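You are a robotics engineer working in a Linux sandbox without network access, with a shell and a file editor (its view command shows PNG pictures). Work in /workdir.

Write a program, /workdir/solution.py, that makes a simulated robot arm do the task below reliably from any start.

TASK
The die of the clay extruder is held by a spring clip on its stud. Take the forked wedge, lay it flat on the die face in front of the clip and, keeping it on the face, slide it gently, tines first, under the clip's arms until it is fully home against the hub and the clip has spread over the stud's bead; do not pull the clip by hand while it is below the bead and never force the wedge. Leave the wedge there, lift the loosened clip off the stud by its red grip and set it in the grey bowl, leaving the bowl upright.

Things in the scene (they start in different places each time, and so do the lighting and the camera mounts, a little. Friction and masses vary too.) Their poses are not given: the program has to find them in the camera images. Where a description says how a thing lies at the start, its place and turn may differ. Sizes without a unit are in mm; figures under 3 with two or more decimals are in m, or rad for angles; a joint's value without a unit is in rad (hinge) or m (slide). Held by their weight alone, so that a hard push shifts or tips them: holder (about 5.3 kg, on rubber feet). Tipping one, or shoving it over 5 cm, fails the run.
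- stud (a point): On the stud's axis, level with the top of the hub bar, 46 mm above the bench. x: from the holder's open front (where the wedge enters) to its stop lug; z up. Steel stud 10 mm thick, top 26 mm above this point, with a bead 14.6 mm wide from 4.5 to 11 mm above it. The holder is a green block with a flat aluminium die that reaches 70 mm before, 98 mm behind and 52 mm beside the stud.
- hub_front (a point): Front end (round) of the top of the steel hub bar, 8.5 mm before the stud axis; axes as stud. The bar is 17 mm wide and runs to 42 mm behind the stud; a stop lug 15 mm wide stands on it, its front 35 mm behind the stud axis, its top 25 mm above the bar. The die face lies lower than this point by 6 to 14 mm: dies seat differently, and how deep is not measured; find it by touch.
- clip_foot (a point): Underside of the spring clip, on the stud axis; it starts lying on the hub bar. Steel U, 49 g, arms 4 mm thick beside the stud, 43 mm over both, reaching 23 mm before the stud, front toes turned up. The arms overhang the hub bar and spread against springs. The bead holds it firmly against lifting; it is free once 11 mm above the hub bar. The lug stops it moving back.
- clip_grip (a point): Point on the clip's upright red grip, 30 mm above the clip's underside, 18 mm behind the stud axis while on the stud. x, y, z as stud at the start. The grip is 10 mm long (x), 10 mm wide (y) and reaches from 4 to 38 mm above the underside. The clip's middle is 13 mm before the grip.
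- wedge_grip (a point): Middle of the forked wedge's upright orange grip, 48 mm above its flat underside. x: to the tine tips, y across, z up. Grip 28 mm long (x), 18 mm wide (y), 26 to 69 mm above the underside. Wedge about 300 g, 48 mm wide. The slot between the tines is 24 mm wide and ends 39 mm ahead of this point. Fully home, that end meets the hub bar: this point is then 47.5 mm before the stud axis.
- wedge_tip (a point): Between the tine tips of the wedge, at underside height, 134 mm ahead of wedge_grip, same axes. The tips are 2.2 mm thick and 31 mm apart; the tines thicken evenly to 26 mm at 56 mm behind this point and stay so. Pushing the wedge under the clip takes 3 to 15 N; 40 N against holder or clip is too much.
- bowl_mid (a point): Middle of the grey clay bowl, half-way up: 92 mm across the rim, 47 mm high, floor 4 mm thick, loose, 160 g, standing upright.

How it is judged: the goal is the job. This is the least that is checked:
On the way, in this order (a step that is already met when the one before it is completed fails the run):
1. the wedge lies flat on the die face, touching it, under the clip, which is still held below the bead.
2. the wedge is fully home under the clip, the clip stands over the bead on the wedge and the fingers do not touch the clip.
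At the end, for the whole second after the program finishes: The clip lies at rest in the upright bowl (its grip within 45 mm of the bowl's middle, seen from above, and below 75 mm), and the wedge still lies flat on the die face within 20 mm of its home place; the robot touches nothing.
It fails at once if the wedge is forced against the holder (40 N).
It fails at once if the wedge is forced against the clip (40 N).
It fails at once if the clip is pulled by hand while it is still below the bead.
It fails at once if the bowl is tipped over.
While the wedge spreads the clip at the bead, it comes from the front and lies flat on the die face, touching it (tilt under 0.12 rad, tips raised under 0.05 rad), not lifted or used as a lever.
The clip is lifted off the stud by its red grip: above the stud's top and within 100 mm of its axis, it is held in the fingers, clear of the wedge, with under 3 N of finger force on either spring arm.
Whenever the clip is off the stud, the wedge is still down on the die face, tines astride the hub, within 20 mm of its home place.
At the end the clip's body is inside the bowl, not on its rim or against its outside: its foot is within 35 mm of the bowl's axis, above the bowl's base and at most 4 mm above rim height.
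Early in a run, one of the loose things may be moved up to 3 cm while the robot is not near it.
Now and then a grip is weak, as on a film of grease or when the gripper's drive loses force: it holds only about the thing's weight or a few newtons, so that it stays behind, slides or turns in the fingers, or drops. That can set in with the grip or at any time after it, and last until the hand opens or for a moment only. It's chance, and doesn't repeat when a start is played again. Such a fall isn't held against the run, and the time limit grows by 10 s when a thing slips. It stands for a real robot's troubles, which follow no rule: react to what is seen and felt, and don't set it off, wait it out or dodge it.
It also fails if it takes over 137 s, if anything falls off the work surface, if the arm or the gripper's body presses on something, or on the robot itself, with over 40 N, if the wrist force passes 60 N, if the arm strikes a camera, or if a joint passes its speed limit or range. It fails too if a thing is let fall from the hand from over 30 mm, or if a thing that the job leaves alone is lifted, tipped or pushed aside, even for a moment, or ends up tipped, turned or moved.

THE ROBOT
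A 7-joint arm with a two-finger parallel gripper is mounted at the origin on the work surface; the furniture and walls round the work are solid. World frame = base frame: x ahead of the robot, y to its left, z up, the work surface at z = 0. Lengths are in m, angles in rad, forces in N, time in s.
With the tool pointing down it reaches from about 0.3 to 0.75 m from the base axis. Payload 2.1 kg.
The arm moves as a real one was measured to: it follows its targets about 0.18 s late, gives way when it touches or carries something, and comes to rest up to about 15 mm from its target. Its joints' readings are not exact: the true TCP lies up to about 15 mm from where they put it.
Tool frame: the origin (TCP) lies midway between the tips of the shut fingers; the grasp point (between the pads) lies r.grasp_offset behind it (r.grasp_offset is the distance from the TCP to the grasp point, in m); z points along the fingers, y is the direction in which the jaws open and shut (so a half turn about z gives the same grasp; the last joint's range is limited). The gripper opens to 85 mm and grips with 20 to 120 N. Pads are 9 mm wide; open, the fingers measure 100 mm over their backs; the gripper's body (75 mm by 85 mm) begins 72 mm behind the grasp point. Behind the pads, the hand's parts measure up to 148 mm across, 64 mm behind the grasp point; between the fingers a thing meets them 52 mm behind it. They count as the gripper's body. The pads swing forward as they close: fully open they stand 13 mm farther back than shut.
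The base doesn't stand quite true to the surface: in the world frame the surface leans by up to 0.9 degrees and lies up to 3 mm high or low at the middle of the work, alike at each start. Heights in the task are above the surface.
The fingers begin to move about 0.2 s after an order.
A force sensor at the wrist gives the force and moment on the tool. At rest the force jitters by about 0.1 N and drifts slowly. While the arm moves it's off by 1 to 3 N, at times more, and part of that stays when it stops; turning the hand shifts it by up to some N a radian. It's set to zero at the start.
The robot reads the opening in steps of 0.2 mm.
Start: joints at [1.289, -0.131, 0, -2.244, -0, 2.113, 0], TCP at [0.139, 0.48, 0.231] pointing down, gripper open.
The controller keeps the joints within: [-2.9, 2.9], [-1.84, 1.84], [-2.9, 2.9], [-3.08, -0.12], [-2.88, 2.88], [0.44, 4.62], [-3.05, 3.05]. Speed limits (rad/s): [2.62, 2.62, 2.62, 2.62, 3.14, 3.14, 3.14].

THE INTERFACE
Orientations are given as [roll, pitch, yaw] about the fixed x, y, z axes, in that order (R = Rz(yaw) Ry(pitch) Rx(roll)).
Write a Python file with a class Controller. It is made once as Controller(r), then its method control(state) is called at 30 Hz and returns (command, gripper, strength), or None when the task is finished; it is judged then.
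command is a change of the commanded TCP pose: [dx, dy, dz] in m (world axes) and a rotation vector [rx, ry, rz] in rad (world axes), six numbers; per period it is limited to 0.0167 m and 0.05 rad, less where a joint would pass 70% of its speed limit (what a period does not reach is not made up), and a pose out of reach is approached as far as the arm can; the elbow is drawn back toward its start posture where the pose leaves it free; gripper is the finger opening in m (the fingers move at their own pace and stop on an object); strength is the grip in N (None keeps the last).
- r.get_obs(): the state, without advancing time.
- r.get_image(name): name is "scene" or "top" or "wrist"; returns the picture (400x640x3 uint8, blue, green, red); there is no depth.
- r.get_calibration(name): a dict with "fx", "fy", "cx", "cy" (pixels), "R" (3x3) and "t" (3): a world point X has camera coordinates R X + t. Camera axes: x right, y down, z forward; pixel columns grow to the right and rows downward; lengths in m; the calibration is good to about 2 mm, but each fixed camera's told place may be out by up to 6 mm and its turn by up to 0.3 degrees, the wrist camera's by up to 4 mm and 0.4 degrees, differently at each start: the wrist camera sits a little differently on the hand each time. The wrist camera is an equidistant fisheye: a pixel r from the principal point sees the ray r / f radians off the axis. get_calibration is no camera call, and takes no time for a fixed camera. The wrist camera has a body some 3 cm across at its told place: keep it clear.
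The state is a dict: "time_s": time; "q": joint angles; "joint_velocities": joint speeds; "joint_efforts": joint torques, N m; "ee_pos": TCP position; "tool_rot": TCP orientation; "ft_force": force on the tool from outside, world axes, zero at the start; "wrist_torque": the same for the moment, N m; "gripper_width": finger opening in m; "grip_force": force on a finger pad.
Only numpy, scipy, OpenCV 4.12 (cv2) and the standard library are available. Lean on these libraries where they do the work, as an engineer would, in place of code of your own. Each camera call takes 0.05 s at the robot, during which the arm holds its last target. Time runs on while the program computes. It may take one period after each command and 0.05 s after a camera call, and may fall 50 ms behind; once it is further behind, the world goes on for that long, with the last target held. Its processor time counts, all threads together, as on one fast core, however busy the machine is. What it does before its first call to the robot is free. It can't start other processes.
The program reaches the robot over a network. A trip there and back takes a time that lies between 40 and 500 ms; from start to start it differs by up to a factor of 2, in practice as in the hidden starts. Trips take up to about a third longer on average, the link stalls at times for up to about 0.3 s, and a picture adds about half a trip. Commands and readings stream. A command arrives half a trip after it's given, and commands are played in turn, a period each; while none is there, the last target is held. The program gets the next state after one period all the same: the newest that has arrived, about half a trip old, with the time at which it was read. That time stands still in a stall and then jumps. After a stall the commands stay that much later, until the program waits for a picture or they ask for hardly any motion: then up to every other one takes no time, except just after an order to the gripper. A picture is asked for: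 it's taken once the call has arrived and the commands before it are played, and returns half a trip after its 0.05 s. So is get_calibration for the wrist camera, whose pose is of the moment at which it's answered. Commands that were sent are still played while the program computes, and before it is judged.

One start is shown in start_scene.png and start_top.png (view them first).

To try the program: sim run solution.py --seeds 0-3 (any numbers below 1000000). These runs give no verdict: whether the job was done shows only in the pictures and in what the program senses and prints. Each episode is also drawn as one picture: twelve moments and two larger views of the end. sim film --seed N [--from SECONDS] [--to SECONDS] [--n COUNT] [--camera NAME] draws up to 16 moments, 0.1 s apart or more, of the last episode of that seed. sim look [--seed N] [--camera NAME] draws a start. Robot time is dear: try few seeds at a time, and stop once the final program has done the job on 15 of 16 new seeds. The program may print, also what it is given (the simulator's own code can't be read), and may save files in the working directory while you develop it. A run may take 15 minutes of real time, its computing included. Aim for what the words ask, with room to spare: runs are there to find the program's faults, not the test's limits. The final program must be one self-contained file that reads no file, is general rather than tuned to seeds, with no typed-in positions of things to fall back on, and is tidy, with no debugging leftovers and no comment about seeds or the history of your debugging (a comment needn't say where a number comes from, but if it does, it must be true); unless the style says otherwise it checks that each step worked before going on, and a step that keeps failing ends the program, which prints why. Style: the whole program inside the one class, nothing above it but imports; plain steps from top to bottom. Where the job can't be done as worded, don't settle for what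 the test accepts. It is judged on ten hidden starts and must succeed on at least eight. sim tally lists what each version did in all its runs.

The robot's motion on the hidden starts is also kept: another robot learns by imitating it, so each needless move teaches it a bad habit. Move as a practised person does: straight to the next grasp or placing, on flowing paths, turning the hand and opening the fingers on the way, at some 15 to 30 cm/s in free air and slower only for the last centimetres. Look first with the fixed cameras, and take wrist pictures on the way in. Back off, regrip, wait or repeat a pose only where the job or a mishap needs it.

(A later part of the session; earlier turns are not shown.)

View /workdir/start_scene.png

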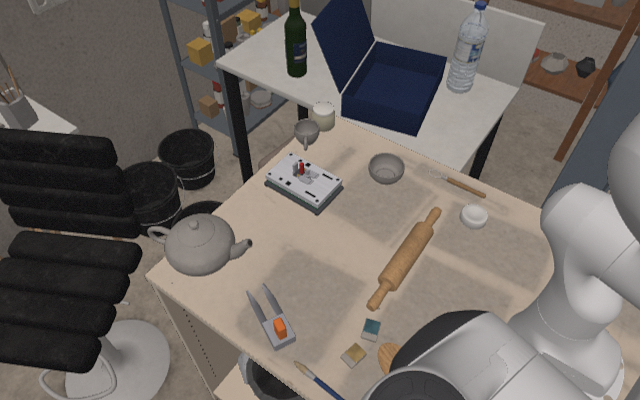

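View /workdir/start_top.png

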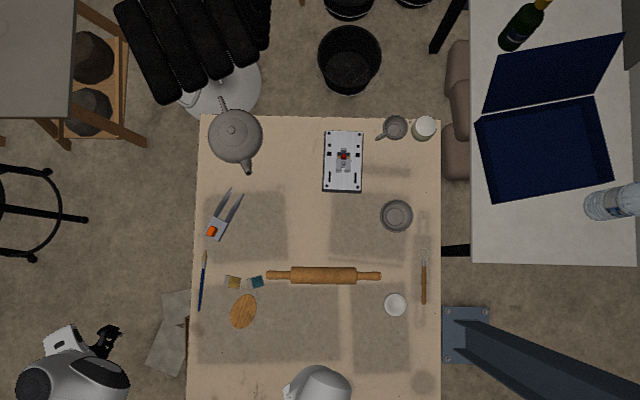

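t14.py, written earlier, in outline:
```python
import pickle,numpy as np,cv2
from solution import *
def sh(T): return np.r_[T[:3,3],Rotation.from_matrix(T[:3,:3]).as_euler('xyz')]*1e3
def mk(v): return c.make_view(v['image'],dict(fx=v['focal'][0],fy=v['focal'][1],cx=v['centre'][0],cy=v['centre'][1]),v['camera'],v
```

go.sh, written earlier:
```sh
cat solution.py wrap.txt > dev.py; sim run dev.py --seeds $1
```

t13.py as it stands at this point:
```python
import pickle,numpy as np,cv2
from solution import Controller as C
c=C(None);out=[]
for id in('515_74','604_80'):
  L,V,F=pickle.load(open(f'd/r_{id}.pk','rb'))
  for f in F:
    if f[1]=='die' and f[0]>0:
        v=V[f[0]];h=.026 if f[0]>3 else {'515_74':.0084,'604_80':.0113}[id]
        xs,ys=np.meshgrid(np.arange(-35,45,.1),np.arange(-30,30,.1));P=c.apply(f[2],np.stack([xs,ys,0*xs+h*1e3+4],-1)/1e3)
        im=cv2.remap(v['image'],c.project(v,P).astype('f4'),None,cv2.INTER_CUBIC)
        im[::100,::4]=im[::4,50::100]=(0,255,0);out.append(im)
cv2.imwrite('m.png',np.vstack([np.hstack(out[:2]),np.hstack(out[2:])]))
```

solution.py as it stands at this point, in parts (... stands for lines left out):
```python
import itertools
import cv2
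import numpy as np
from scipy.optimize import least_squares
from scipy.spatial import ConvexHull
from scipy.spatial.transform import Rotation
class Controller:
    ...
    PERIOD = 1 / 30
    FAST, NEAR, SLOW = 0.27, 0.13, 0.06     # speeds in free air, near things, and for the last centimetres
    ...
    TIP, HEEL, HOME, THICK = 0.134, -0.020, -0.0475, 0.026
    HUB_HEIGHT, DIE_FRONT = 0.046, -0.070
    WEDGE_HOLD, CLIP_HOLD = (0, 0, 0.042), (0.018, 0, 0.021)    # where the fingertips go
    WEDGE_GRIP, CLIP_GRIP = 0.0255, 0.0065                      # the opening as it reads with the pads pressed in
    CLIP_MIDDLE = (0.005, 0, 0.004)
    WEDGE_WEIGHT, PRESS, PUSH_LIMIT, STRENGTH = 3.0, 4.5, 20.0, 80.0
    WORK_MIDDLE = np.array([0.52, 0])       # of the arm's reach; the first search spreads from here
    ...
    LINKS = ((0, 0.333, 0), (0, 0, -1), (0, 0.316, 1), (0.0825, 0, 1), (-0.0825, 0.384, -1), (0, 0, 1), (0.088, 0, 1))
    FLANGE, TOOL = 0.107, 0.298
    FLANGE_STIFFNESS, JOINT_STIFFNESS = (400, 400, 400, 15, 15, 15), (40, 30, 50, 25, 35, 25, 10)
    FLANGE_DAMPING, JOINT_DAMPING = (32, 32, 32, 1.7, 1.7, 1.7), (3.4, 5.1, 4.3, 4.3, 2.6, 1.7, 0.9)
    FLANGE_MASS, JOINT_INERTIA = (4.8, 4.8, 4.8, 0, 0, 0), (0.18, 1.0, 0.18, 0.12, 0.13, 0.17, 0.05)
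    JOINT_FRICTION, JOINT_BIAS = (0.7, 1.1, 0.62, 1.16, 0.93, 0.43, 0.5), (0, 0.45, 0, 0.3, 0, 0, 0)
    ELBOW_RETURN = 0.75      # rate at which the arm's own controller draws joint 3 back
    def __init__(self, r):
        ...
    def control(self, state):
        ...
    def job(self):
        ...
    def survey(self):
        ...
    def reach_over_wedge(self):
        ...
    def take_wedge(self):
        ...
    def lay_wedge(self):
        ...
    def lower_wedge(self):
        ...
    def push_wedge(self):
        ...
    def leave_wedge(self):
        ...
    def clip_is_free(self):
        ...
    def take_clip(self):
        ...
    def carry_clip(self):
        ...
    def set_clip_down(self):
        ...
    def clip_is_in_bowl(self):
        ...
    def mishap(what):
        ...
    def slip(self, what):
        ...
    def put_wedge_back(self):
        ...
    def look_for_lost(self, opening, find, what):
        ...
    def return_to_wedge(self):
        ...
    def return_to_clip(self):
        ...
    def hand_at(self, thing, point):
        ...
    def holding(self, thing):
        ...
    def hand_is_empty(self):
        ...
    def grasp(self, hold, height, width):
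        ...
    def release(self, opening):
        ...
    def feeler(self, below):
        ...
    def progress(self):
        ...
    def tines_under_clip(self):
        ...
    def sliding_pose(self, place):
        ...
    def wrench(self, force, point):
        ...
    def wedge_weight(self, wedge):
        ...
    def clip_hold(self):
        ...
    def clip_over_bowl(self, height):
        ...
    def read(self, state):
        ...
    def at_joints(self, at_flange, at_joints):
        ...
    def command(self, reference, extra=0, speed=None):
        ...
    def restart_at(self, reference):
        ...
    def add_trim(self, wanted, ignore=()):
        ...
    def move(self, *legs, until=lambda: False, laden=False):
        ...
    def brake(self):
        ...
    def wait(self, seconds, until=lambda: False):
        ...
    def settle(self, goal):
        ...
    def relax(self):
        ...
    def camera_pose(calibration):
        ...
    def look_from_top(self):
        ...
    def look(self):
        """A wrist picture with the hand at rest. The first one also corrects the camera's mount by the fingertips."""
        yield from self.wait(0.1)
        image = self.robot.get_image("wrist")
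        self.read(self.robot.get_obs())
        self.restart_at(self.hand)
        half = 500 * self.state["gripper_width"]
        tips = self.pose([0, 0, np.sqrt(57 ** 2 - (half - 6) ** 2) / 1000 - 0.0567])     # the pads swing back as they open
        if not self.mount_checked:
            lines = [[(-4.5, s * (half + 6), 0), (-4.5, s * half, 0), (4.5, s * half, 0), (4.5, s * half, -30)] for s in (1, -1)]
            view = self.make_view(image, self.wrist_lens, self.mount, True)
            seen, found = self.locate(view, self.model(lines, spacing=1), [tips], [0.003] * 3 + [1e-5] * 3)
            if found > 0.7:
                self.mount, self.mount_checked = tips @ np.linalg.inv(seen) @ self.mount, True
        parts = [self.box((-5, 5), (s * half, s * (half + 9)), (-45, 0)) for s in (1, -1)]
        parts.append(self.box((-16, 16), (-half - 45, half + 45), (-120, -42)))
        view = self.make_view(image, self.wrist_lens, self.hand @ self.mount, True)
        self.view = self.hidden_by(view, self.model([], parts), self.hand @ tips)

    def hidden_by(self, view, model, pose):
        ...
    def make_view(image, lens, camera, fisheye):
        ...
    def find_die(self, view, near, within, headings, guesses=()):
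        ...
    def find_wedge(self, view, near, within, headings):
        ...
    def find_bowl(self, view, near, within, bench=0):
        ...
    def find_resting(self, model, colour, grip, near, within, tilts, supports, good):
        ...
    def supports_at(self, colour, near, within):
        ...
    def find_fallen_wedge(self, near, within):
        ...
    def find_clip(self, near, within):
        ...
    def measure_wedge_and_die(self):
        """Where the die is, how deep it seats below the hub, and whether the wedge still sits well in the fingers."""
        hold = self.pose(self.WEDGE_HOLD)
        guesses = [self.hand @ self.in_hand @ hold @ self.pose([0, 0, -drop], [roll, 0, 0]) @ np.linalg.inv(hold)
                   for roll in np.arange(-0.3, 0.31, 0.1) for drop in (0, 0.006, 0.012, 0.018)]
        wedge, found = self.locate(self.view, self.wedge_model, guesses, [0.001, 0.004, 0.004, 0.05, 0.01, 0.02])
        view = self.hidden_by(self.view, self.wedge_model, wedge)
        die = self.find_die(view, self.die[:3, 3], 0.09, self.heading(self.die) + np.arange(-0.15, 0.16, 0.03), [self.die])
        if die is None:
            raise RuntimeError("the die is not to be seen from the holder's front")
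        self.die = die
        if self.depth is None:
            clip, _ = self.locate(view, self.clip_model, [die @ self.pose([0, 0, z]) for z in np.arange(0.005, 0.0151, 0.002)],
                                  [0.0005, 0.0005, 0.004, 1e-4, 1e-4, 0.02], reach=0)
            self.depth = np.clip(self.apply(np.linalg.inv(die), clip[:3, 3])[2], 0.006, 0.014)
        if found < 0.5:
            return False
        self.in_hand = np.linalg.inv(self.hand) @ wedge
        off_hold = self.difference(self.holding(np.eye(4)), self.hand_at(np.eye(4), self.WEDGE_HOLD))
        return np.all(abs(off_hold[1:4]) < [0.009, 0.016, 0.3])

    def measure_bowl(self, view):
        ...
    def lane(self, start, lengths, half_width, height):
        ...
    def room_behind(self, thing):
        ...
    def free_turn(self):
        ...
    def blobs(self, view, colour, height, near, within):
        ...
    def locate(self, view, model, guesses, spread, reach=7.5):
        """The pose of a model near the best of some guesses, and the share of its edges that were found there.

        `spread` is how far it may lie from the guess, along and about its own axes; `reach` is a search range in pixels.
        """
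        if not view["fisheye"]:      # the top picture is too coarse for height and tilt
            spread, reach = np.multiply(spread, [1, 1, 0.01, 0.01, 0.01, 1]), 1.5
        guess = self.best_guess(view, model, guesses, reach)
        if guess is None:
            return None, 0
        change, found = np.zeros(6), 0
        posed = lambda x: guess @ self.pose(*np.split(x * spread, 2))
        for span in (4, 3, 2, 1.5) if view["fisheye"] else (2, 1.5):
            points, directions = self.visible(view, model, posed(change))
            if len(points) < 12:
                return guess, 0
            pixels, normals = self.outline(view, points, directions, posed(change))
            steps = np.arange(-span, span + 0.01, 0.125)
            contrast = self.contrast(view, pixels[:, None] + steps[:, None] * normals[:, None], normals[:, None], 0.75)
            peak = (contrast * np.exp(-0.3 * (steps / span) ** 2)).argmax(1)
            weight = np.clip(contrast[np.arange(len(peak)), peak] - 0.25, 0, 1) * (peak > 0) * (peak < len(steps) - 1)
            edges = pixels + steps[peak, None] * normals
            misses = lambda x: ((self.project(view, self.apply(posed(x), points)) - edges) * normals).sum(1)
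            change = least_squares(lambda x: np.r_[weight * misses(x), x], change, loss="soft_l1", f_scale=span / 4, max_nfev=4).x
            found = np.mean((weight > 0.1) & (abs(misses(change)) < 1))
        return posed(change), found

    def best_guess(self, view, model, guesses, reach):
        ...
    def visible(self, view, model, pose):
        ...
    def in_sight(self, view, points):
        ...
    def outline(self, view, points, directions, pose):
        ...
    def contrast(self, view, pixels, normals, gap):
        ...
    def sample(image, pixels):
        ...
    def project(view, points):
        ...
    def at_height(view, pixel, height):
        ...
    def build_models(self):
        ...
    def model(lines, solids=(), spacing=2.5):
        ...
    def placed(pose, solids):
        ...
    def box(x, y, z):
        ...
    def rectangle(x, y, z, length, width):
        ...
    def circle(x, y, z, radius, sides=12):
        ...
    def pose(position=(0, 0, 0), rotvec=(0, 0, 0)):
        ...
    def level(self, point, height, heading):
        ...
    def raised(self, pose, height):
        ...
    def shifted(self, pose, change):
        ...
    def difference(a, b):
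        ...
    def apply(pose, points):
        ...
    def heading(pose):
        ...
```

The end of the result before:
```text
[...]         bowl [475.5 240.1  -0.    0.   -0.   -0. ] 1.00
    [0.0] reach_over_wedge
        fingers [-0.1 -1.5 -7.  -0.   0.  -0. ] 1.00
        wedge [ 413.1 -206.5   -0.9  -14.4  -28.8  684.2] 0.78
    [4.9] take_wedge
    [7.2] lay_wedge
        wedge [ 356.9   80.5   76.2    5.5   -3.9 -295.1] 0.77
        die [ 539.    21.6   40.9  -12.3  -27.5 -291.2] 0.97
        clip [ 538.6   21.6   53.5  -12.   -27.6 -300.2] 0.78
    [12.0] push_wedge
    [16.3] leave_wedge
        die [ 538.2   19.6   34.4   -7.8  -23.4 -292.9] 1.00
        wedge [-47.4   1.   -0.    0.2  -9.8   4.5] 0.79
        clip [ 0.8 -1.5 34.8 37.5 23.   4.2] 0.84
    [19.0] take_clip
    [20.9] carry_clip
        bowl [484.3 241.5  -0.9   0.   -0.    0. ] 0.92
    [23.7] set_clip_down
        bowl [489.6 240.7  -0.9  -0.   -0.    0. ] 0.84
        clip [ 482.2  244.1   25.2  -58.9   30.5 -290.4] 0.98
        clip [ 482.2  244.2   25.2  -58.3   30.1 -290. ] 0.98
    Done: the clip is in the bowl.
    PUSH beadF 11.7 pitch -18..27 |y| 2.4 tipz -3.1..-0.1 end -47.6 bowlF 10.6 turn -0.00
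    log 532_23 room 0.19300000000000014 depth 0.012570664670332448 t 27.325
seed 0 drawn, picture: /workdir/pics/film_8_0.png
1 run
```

```bash
cd /workdir; python3 - <<'E'
s=open('solution.py').read()
old=s[s.index("            change = least_squares("):s.index("            found = np.mean(")]
s=s.replace(old,'''            for _ in range(2):      # stray edges count less; errors along an edge go together, so all count as a few dozen
                trust = weight / np.hypot(1, misses(change) * 3 / span) * np.sqrt(150 / len(points))
                change = least_squares(lambda x: np.r_[trust * misses(x), x], change, max_nfev=2).x
''')
open('solution.py','w').write(s)
E
cat > t17.py <<'E'
from t14 import *
import sys
oldloc=c.locate
def loc(view,m,*a,**k):
    T,f=oldloc(view,m,*a,**k);items.append((m,T));print('   ',sh(np.linalg.inv(c.die)@T),'%.2f'%f);return T,f
c.locate=loc
for id in sys.argv[1:]:
  L,V,F=pickle.load(open(f'd/r_{id}.pk','rb'));D=[f for f in F if f[1]=='die' and f[0]>0];c.depth=None
  v=V[D[0][0]];c.view=mk(v);c.hand=v['hand'];c.die=D[0][2];c.in_hand=np.linalg.inv(c.hand_at(np.eye(4),c.WEDGE_HOLD));items=[];c.measure_wedge_and_die();print(id,c.depth,sh(c.holding(np.eye(4))));out.append(draw(v,c.view,items,3,(150,320)))
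  v=V[D[-1][0]];c.view=mk(v);items=[];print(c.clip_is_free());out.append(draw(v,c.view,items[1:],4,(113,240))[:450])
cv2.imwrite('m.png',np.vstack([np.hstack(out[i:i+2]) for i in range(0,len(out),2)]))
E
python3 t17.py 532_23 515_74 604_80
```

View /workdir/m.png

```text
    [-190.2    3.7   40.4   18.8   21.4   -4.6] 0.77
    [-0.2 -0.1  0.2 -0.7 -0.8 -0.1] 0.97
    [ 0.  -0.2 12.3  0.   0.  -9.6] 0.79
532_23 0.012349064891591731 [  -0.2   -0.3   37.9 3141.6    2.7 1566.5]
    [-0.3 -2.1 -6.7  3.2  4.3 -1.5] 0.99
    [-47.9   1.   -0.    0.1  -0.1   6.9] 0.75
    [ 0.6  0.5 26.   5.3  3.7  3.2] 0.86
True
    [-194.7    9.7   32.4   26.8   16.7    2.2] 0.79
    [-0.3 -0.   0.4 -0.6  0.  -0.6] 0.93
    [-0.  -0.2  8.2  0.   0.  -2.1] 0.85
515_74 0.008168970221508073 [   -0.1    -0.9    42.2 -3138.5     5.   1567.3]
    [-1.5 -0.3 -4.  -3.2 -5.  -1.3] 0.95
    [-46.9  -1.2  -0.    0.2  -0.    3.4] 0.73
    [ 0.8 -0.6 26.3  4.8  9.4  3.8] 0.79
True
    [-194.6    3.4   33.9  113.3    9.5   -7.2] 0.82
    [-0.2 -0.   0.2 -1.3 -0.2  0.1] 0.97
    [ 0.1 -0.3 10.7  0.   0.  -5.6] 0.79
604_80 0.010734186590608909 [  -0.2   -0.8   46.7 3141.3  102.8 1584.9]
    [-3.  -0.9 -2.7 -9.5 -5.3  1.1] 0.93
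    [-47.2   1.5   0.    0.2  -0.1  -2.4] 0.78
    [ 0.6 -0.4 26.   4.2  5.   9.1] 0.85
True
```

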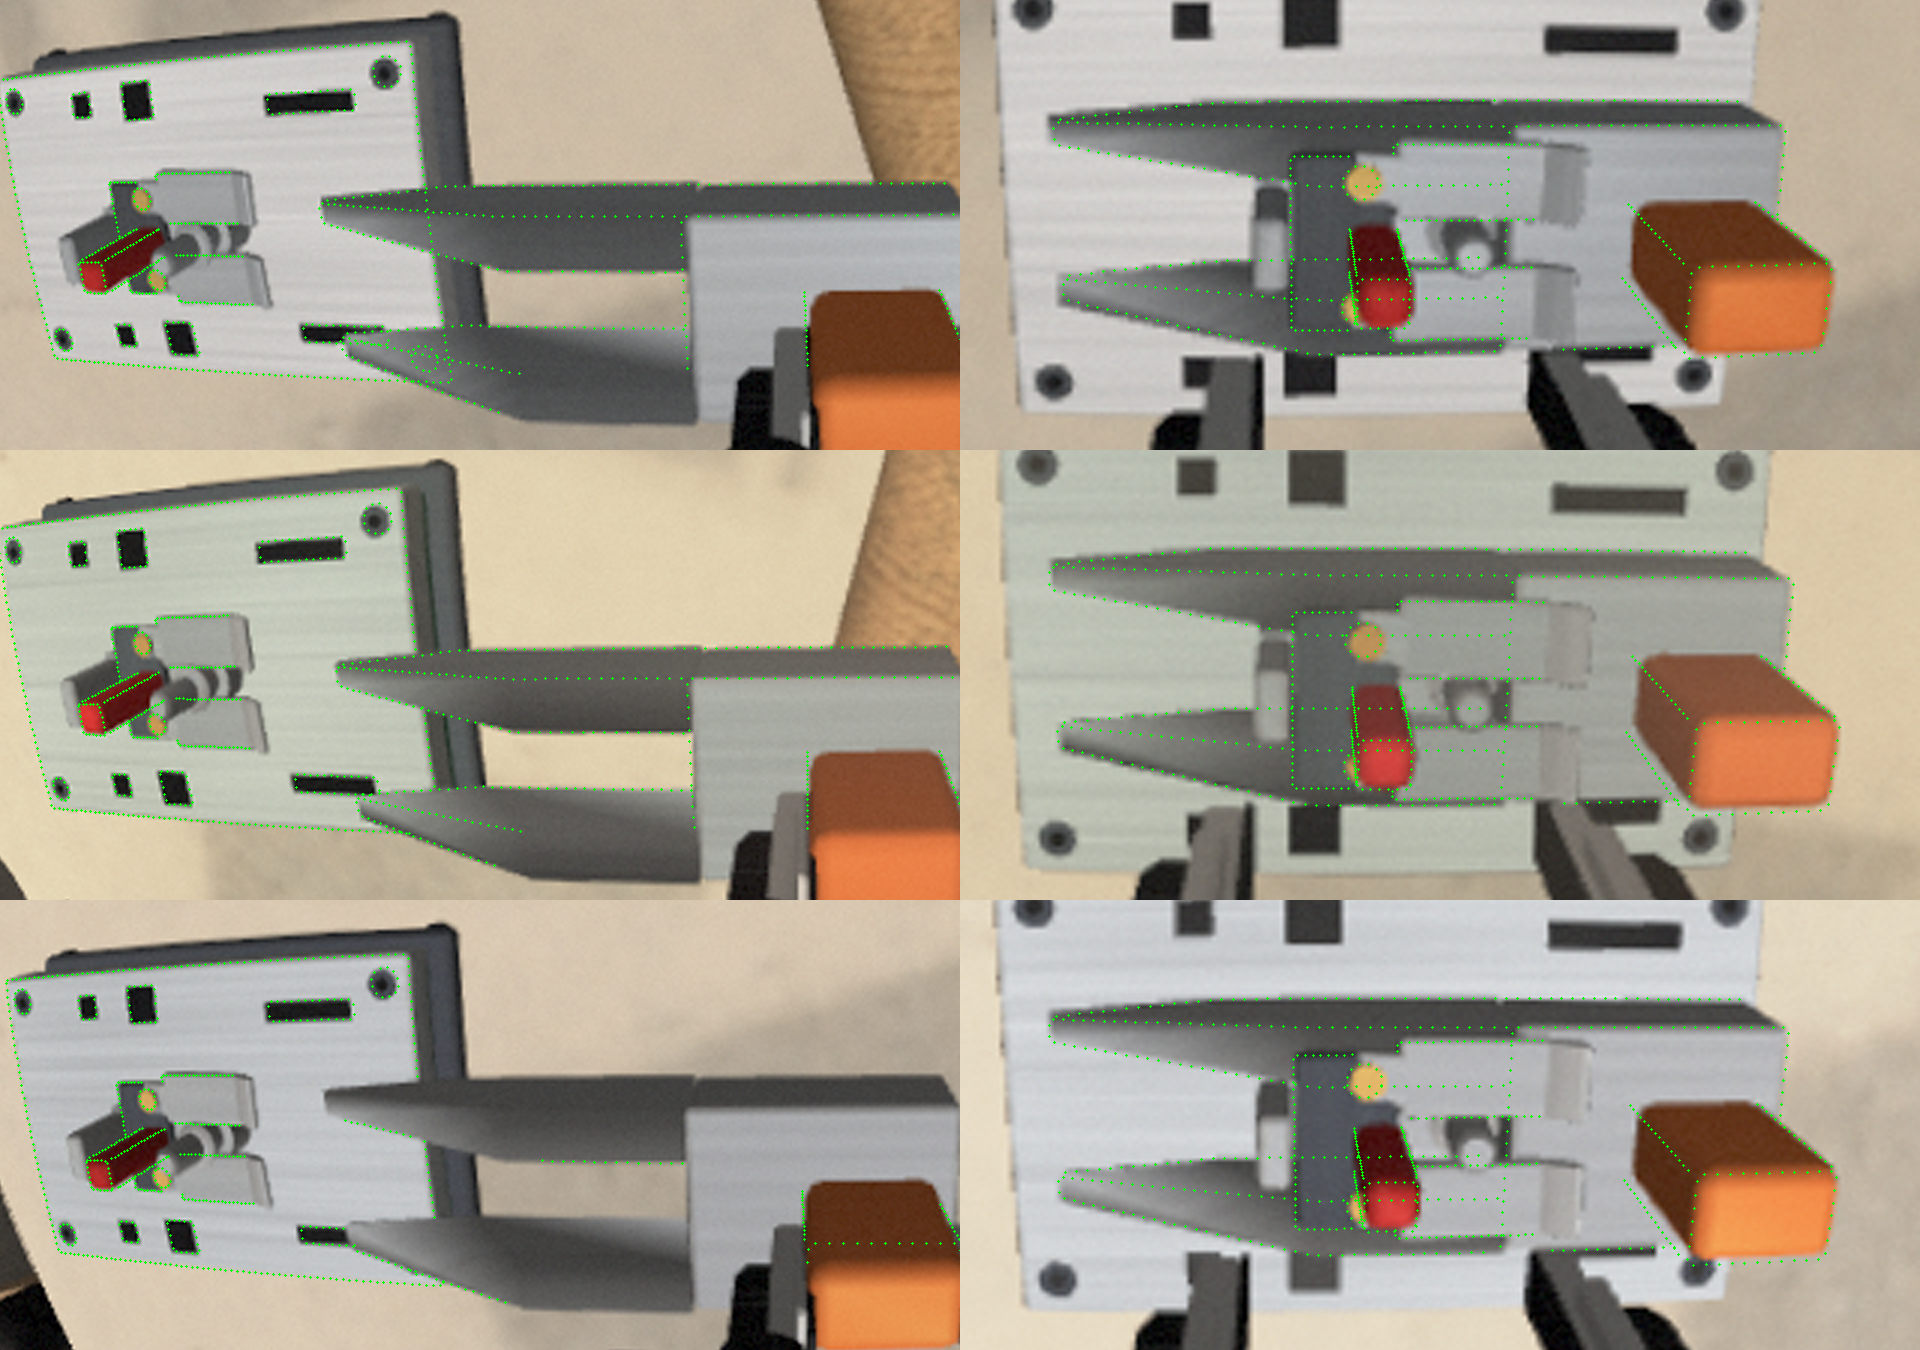

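```bash
cd /workdir; python3 - <<'E'
s=open('solution.py').read()
s=s.replace('''        parts.append(self.box((-16, 16), (-half - 45, half + 45), (-120, -42)))
''','''        parts += [self.box((-7, 7), (s * (half + 4), s * (half + 18)), (-50, -28)) for s in (1, -1)]
        parts.append(np.r_[self.box((-12, 12), (-half - 32, half + 32), [-50]), self.box((-16, 16), (-half - 60, half + 60), (-85, -120))])
''')
a=s.index("        hold = self.pose(self.WEDGE_HOLD)\n");b=s.index("        view = self.hidden_by(self.view, self.wedge_model, wedge)")
s=s[:a]+'''        held, hold, spread = self.hand @ self.in_hand, self.pose(self.WEDGE_HOLD), [0.001, 0.003, 0.003, 0.02, 0.01, 0.02]
        wedge, found = self.locate(self.view, self.wedge_model, [held], spread)
        if found < 0.7:
            slid = [held @ hold @ self.pose([0, 0, -drop], [roll, 0, 0]) @ np.linalg.inv(hold)
                    for roll in np.arange(-0.3, 0.31, 0.06) for drop in np.arange(-0.006, 0.025, 0.005)]
            wedge, found = max((wedge, found), self.locate(self.view, self.wedge_model, slid, spread), key=lambda fit: fit[1])
'''+s[b:]
open('solution.py','w').write(s)
w=open('wrap.txt').read()
w=w.replace("            print('log',","            if hasattr(s,'wh'): print('inhand',s.wh)\n            print('log',").replace("    def look(s):","""    def measure_wedge_and_die(s):
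        x=Base.measure_wedge_and_die(s); s.wh=s.difference(s.holding(np.eye(4)),s.hand_at(np.eye(4),s.WEDGE_HOLD))*1e3; return x
    def look(s):""")
open('wrap.txt','w').write(w)
E
sh go.sh 32,50,58,76
```

```text
seed 32: ran (30.27 s, 0.45 s of it while the program computed)
  peaks (forces smoothed over 0.04 s; joint_speed as a share of its limit): {'wrist_N': 13.48, 'joint_speed': 0.26}
  printed:
        die [ 478.7  -79.4   36.     0.     0.  -107.4] 0.96
        wedge [370.6 271.6   0.    0.    0.   -4.2] 0.91
        bowl [ 425.3 -216.9   -0.    -0.    -0.    -0. ] 1.00
    [0.0] reach_over_wedge
        fingers [-2.3  0.2 -7.1  0.   0.   0. ] 1.00
        wedge [374.9 237.5   7.6  12.2 -20.5  -3.5] 0.76
    [3.6] take_wedge
    [6.1] lay_wedge
        wedge [ 295.5  -63.2   77.6   11.9   -2.2 -115.6] 0.72
        die [ 489.4  -97.3   41.9  -14.2  -17.8 -114.5] 0.90
        clip [ 489.1  -97.    52.7  -14.2  -17.7 -112.5] 0.77
    [10.8] push_wedge
    [16.4] leave_wedge
        die [ 486.1  -96.5   37.5  -18.9  -18.4 -116.6] 0.97
        wedge [-47.4  -0.4  -0.    0.2  -0.1  -2.7] 0.77
        clip [ 0.8  0.  26.2  1.3  8.5  4.7] 0.81
    [19.4] take_clip
    [21.5] carry_clip
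        bowl [ 431.7 -238.     7.6   -0.    -0.     0. ] 0.58
    [24.0] set_clip_down
        bowl [ 429.2 -244.2    7.6   -0.    -0.     0. ] 0.38
    Stopped: the bowl is not to be seen from above it
    PUSH beadF 11.5 pitch -18..96 |y| 1.9 tipz -1.7..1.7 end -51.2 bowlF 5.8 turn 0.01
    inhand [ 0.2  3.8  4.2 -7.3  3.6 -1.5]
    log 479_-79 room 0.1390000000000001 depth 0.010843042636713048 t 27.8833
seed 50: ran (29.03 s, 0.53 s of it while the program computed)
  peaks (forces smoothed over 0.04 s; joint_speed as a share of its limit): {'wrist_N': 14.25, 'joint_speed': 0.27}
  printed:
        die [558.7  10.5  36.    0.    0.  286.3] 0.95
        wedge [473.9 221.7  -0.    0.   -0.  -78.8] 0.88
        bowl [ 452.2 -127.3   -0.     0.     0.     0. ] 1.00
    [0.0] reach_over_wedge
        fingers [-2.2 -2.  -6.1 -0.   0.  -0. ] 1.00
        wedge [473.2 225.8   2.1   1.9  -4.8 -67. ] 0.80
    [3.9] take_wedge
    [6.2] lay_wedge
        wedge [382.3 -38.   77.4  -2.   -8.7 280.3] 0.85
        die [576.1  12.4  43.  -23.5 -17.6 276.1] 0.96
        clip [576.   12.2  50.8 -23.4 -17.7 271.1] 0.80
    [10.9] push_wedge
    [15.5] leave_wedge
        die [574.9  10.9  39.5 -23.  -13.  275.1] 0.94
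        wedge [-47.8   0.5   0.    0.1  -0.1   1.4] 0.80
        clip [ 0.3  0.4 25.9  4.7  4.9  9.2] 0.88
    [18.4] take_clip
    [20.3] carry_clip
        bowl [ 468.7 -129.     2.    -0.     0.    -0. ] 0.96
    [22.9] set_clip_down
        bowl [ 471.9 -132.7    2.    -0.     0.    -0. ] 0.89
        clip [ 464.4 -132.1   27.8   12.2   27.   242.4] 0.96
        clip [ 464.  -130.7   22.5   16.6   13.5  248. ] 0.89
    Done: the clip is in the bowl.
    PUSH beadF 12.7 pitch -14..34 |y| 2.1 tipz -2.1..0.9 end -48.9 bowlF 6.7 turn 0.01
    inhand [-0.4 -1.3 -1.1  3.6  7.2  0.7]
    log 559_10 room 0.23200000000000018 depth 0.007770439673916718 t 26.6417
seed 58: ran (29.1 s, 0.5 s of it while the program computed)
  peaks (forces smoothed over 0.04 s; joint_speed as a share of its limit): {'wrist_N': 11.13, 'joint_speed': 0.36}
  printed:
        die [ 489.7    1.    36.    -0.     0.  -171.9] 0.94
        wedge [ 401.3 -183.4   -0.    -0.     0.   439. ] 0.90
        bowl [420.1 156.1  -0.   -0.    0.    0. ] 0.99
    [0.0] reach_over_wedge
        fingers [-3.8  0.9 -5.  -0.   0.  -0. ] 0.99
        wedge [ 423.6 -171.1    4.    -9.1   -5.5  404. ] 0.77
    [4.7] take_wedge
    [7.0] lay_wedge
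        wedge [ 310.2   37.5   77.3   -1.4   -6.1 -174.7] 0.76
        die [ 497.2    2.    40.6  -14.3  -19.5 -174.7] 0.96
        clip [ 496.9    2.1   53.3  -14.4  -19.5 -174.1] 0.83
    [11.2] push_wedge
    [16.3] leave_wedge
        die [ 496.2    0.7   35.7  -10.6  -16.4 -176. ] 0.98
        wedge [-47.4   1.9   0.    0.1  -0.2  -5.3] 0.74
        clip [ 1.1  0.1 26.6  1.1 -2.8 -0.6] 0.90
    [19.1] take_clip
    [20.9] carry_clip
        bowl [428.4 158.7   4.    0.   -0.   -0. ] 0.75
    [23.4] set_clip_down
        bowl [432.4 155.2   4.    0.   -0.    0. ] 0.86
        clip [ 425.1  158.    27.7   -3.8   21.4 -169.2] 0.96
        clip [ 425.5  160.1   20.4   -0.9    6.  -166. ] 0.90
    Done: the clip is in the bowl.
    PUSH beadF 10.4 pitch -17..105 |y| 1.7 tipz -1.4..1.0 end -47.9 bowlF 8.3 turn 0.00
    inhand [-0.5 -1.2 -1.5  2.5  4.7 -0.7]
    log 490_1 room 0.1490000000000001 depth 0.012771031588981477 t 26.9833
seed 76: ran (27.25 s, 0.53 s of it while the program computed)
  peaks (forces smoothed over 0.04 s; joint_speed as a share of its limit): {'wrist_N': 15.53, 'joint_speed': 0.33}
  printed:
        die [596.1 -30.3  36.    0.    0.  134.7] 0.95
        wedge [ 441.1 -148.     0.    -0.    -0.  -134.9] 0.95
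        bowl [518.3 196.1  -0.   -0.   -0.   -0. ] 1.00
    [0.0] reach_over_wedge
        fingers [-0.9  1.7 -6.9 -0.   0.  -0. ] 1.00
        wedge [ 447.1 -161.9    3.7   -3.3  -18.2 -141.2] 0.78
    [4.3] take_wedge
    [6.5] lay_wedge
        wedge [413.5 -52.3  73.5  -1.6  -4.  127.5] 0.78
        die [602.8 -43.1  45.1 -19.  -12.1 126.6] 0.97
        clip [602.7 -43.1  51.5 -19.  -11.9 133.4] 0.79
    [10.0] push_wedge
    [14.5] leave_wedge
        die [601.1 -43.3  42.5 -17.  -18.9 124.3] 0.97
        wedge [-47.5  -1.4  -0.1   0.2  -0.1  -0.6] 0.76
        clip [ 0.1  0.3 26.2  8.3  5.9 24. ] 0.83
    [17.2] take_clip
    [18.9] carry_clip
        bowl [530.  200.9   3.7  -0.    0.    0. ] 0.58
    [21.8] set_clip_down
        bowl [531.9 201.1   3.7   0.    0.   -0. ] 0.90
        clip [528.1 196.2  29.3 -22.1  19.2 925.2] 0.97
        clip [525.8 198.   19.6 -16.8  -2.2 932.9] 0.87
    Done: the clip is in the bowl.
    PUSH beadF 14.6 pitch -14..29 |y| 1.3 tipz -1.8..0.8 end -49.1 bowlF 5.4 turn 0.81
    inhand [-0.1  0.3 -0.4 -1.4  7.7  0.9]
    log 596_-30 room 0.25 depth 0.00644572701208751 t 25.2417
seed 32 drawn, picture: /workdir/pics/film_12_32.png
seed 50 drawn, picture: /workdir/pics/film_12_50.png
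seed 58 drawn, picture: /workdir/pics/film_12_58.png
seed 76 drawn, picture: /workdir/pics/film_12_76.png
4 run
```

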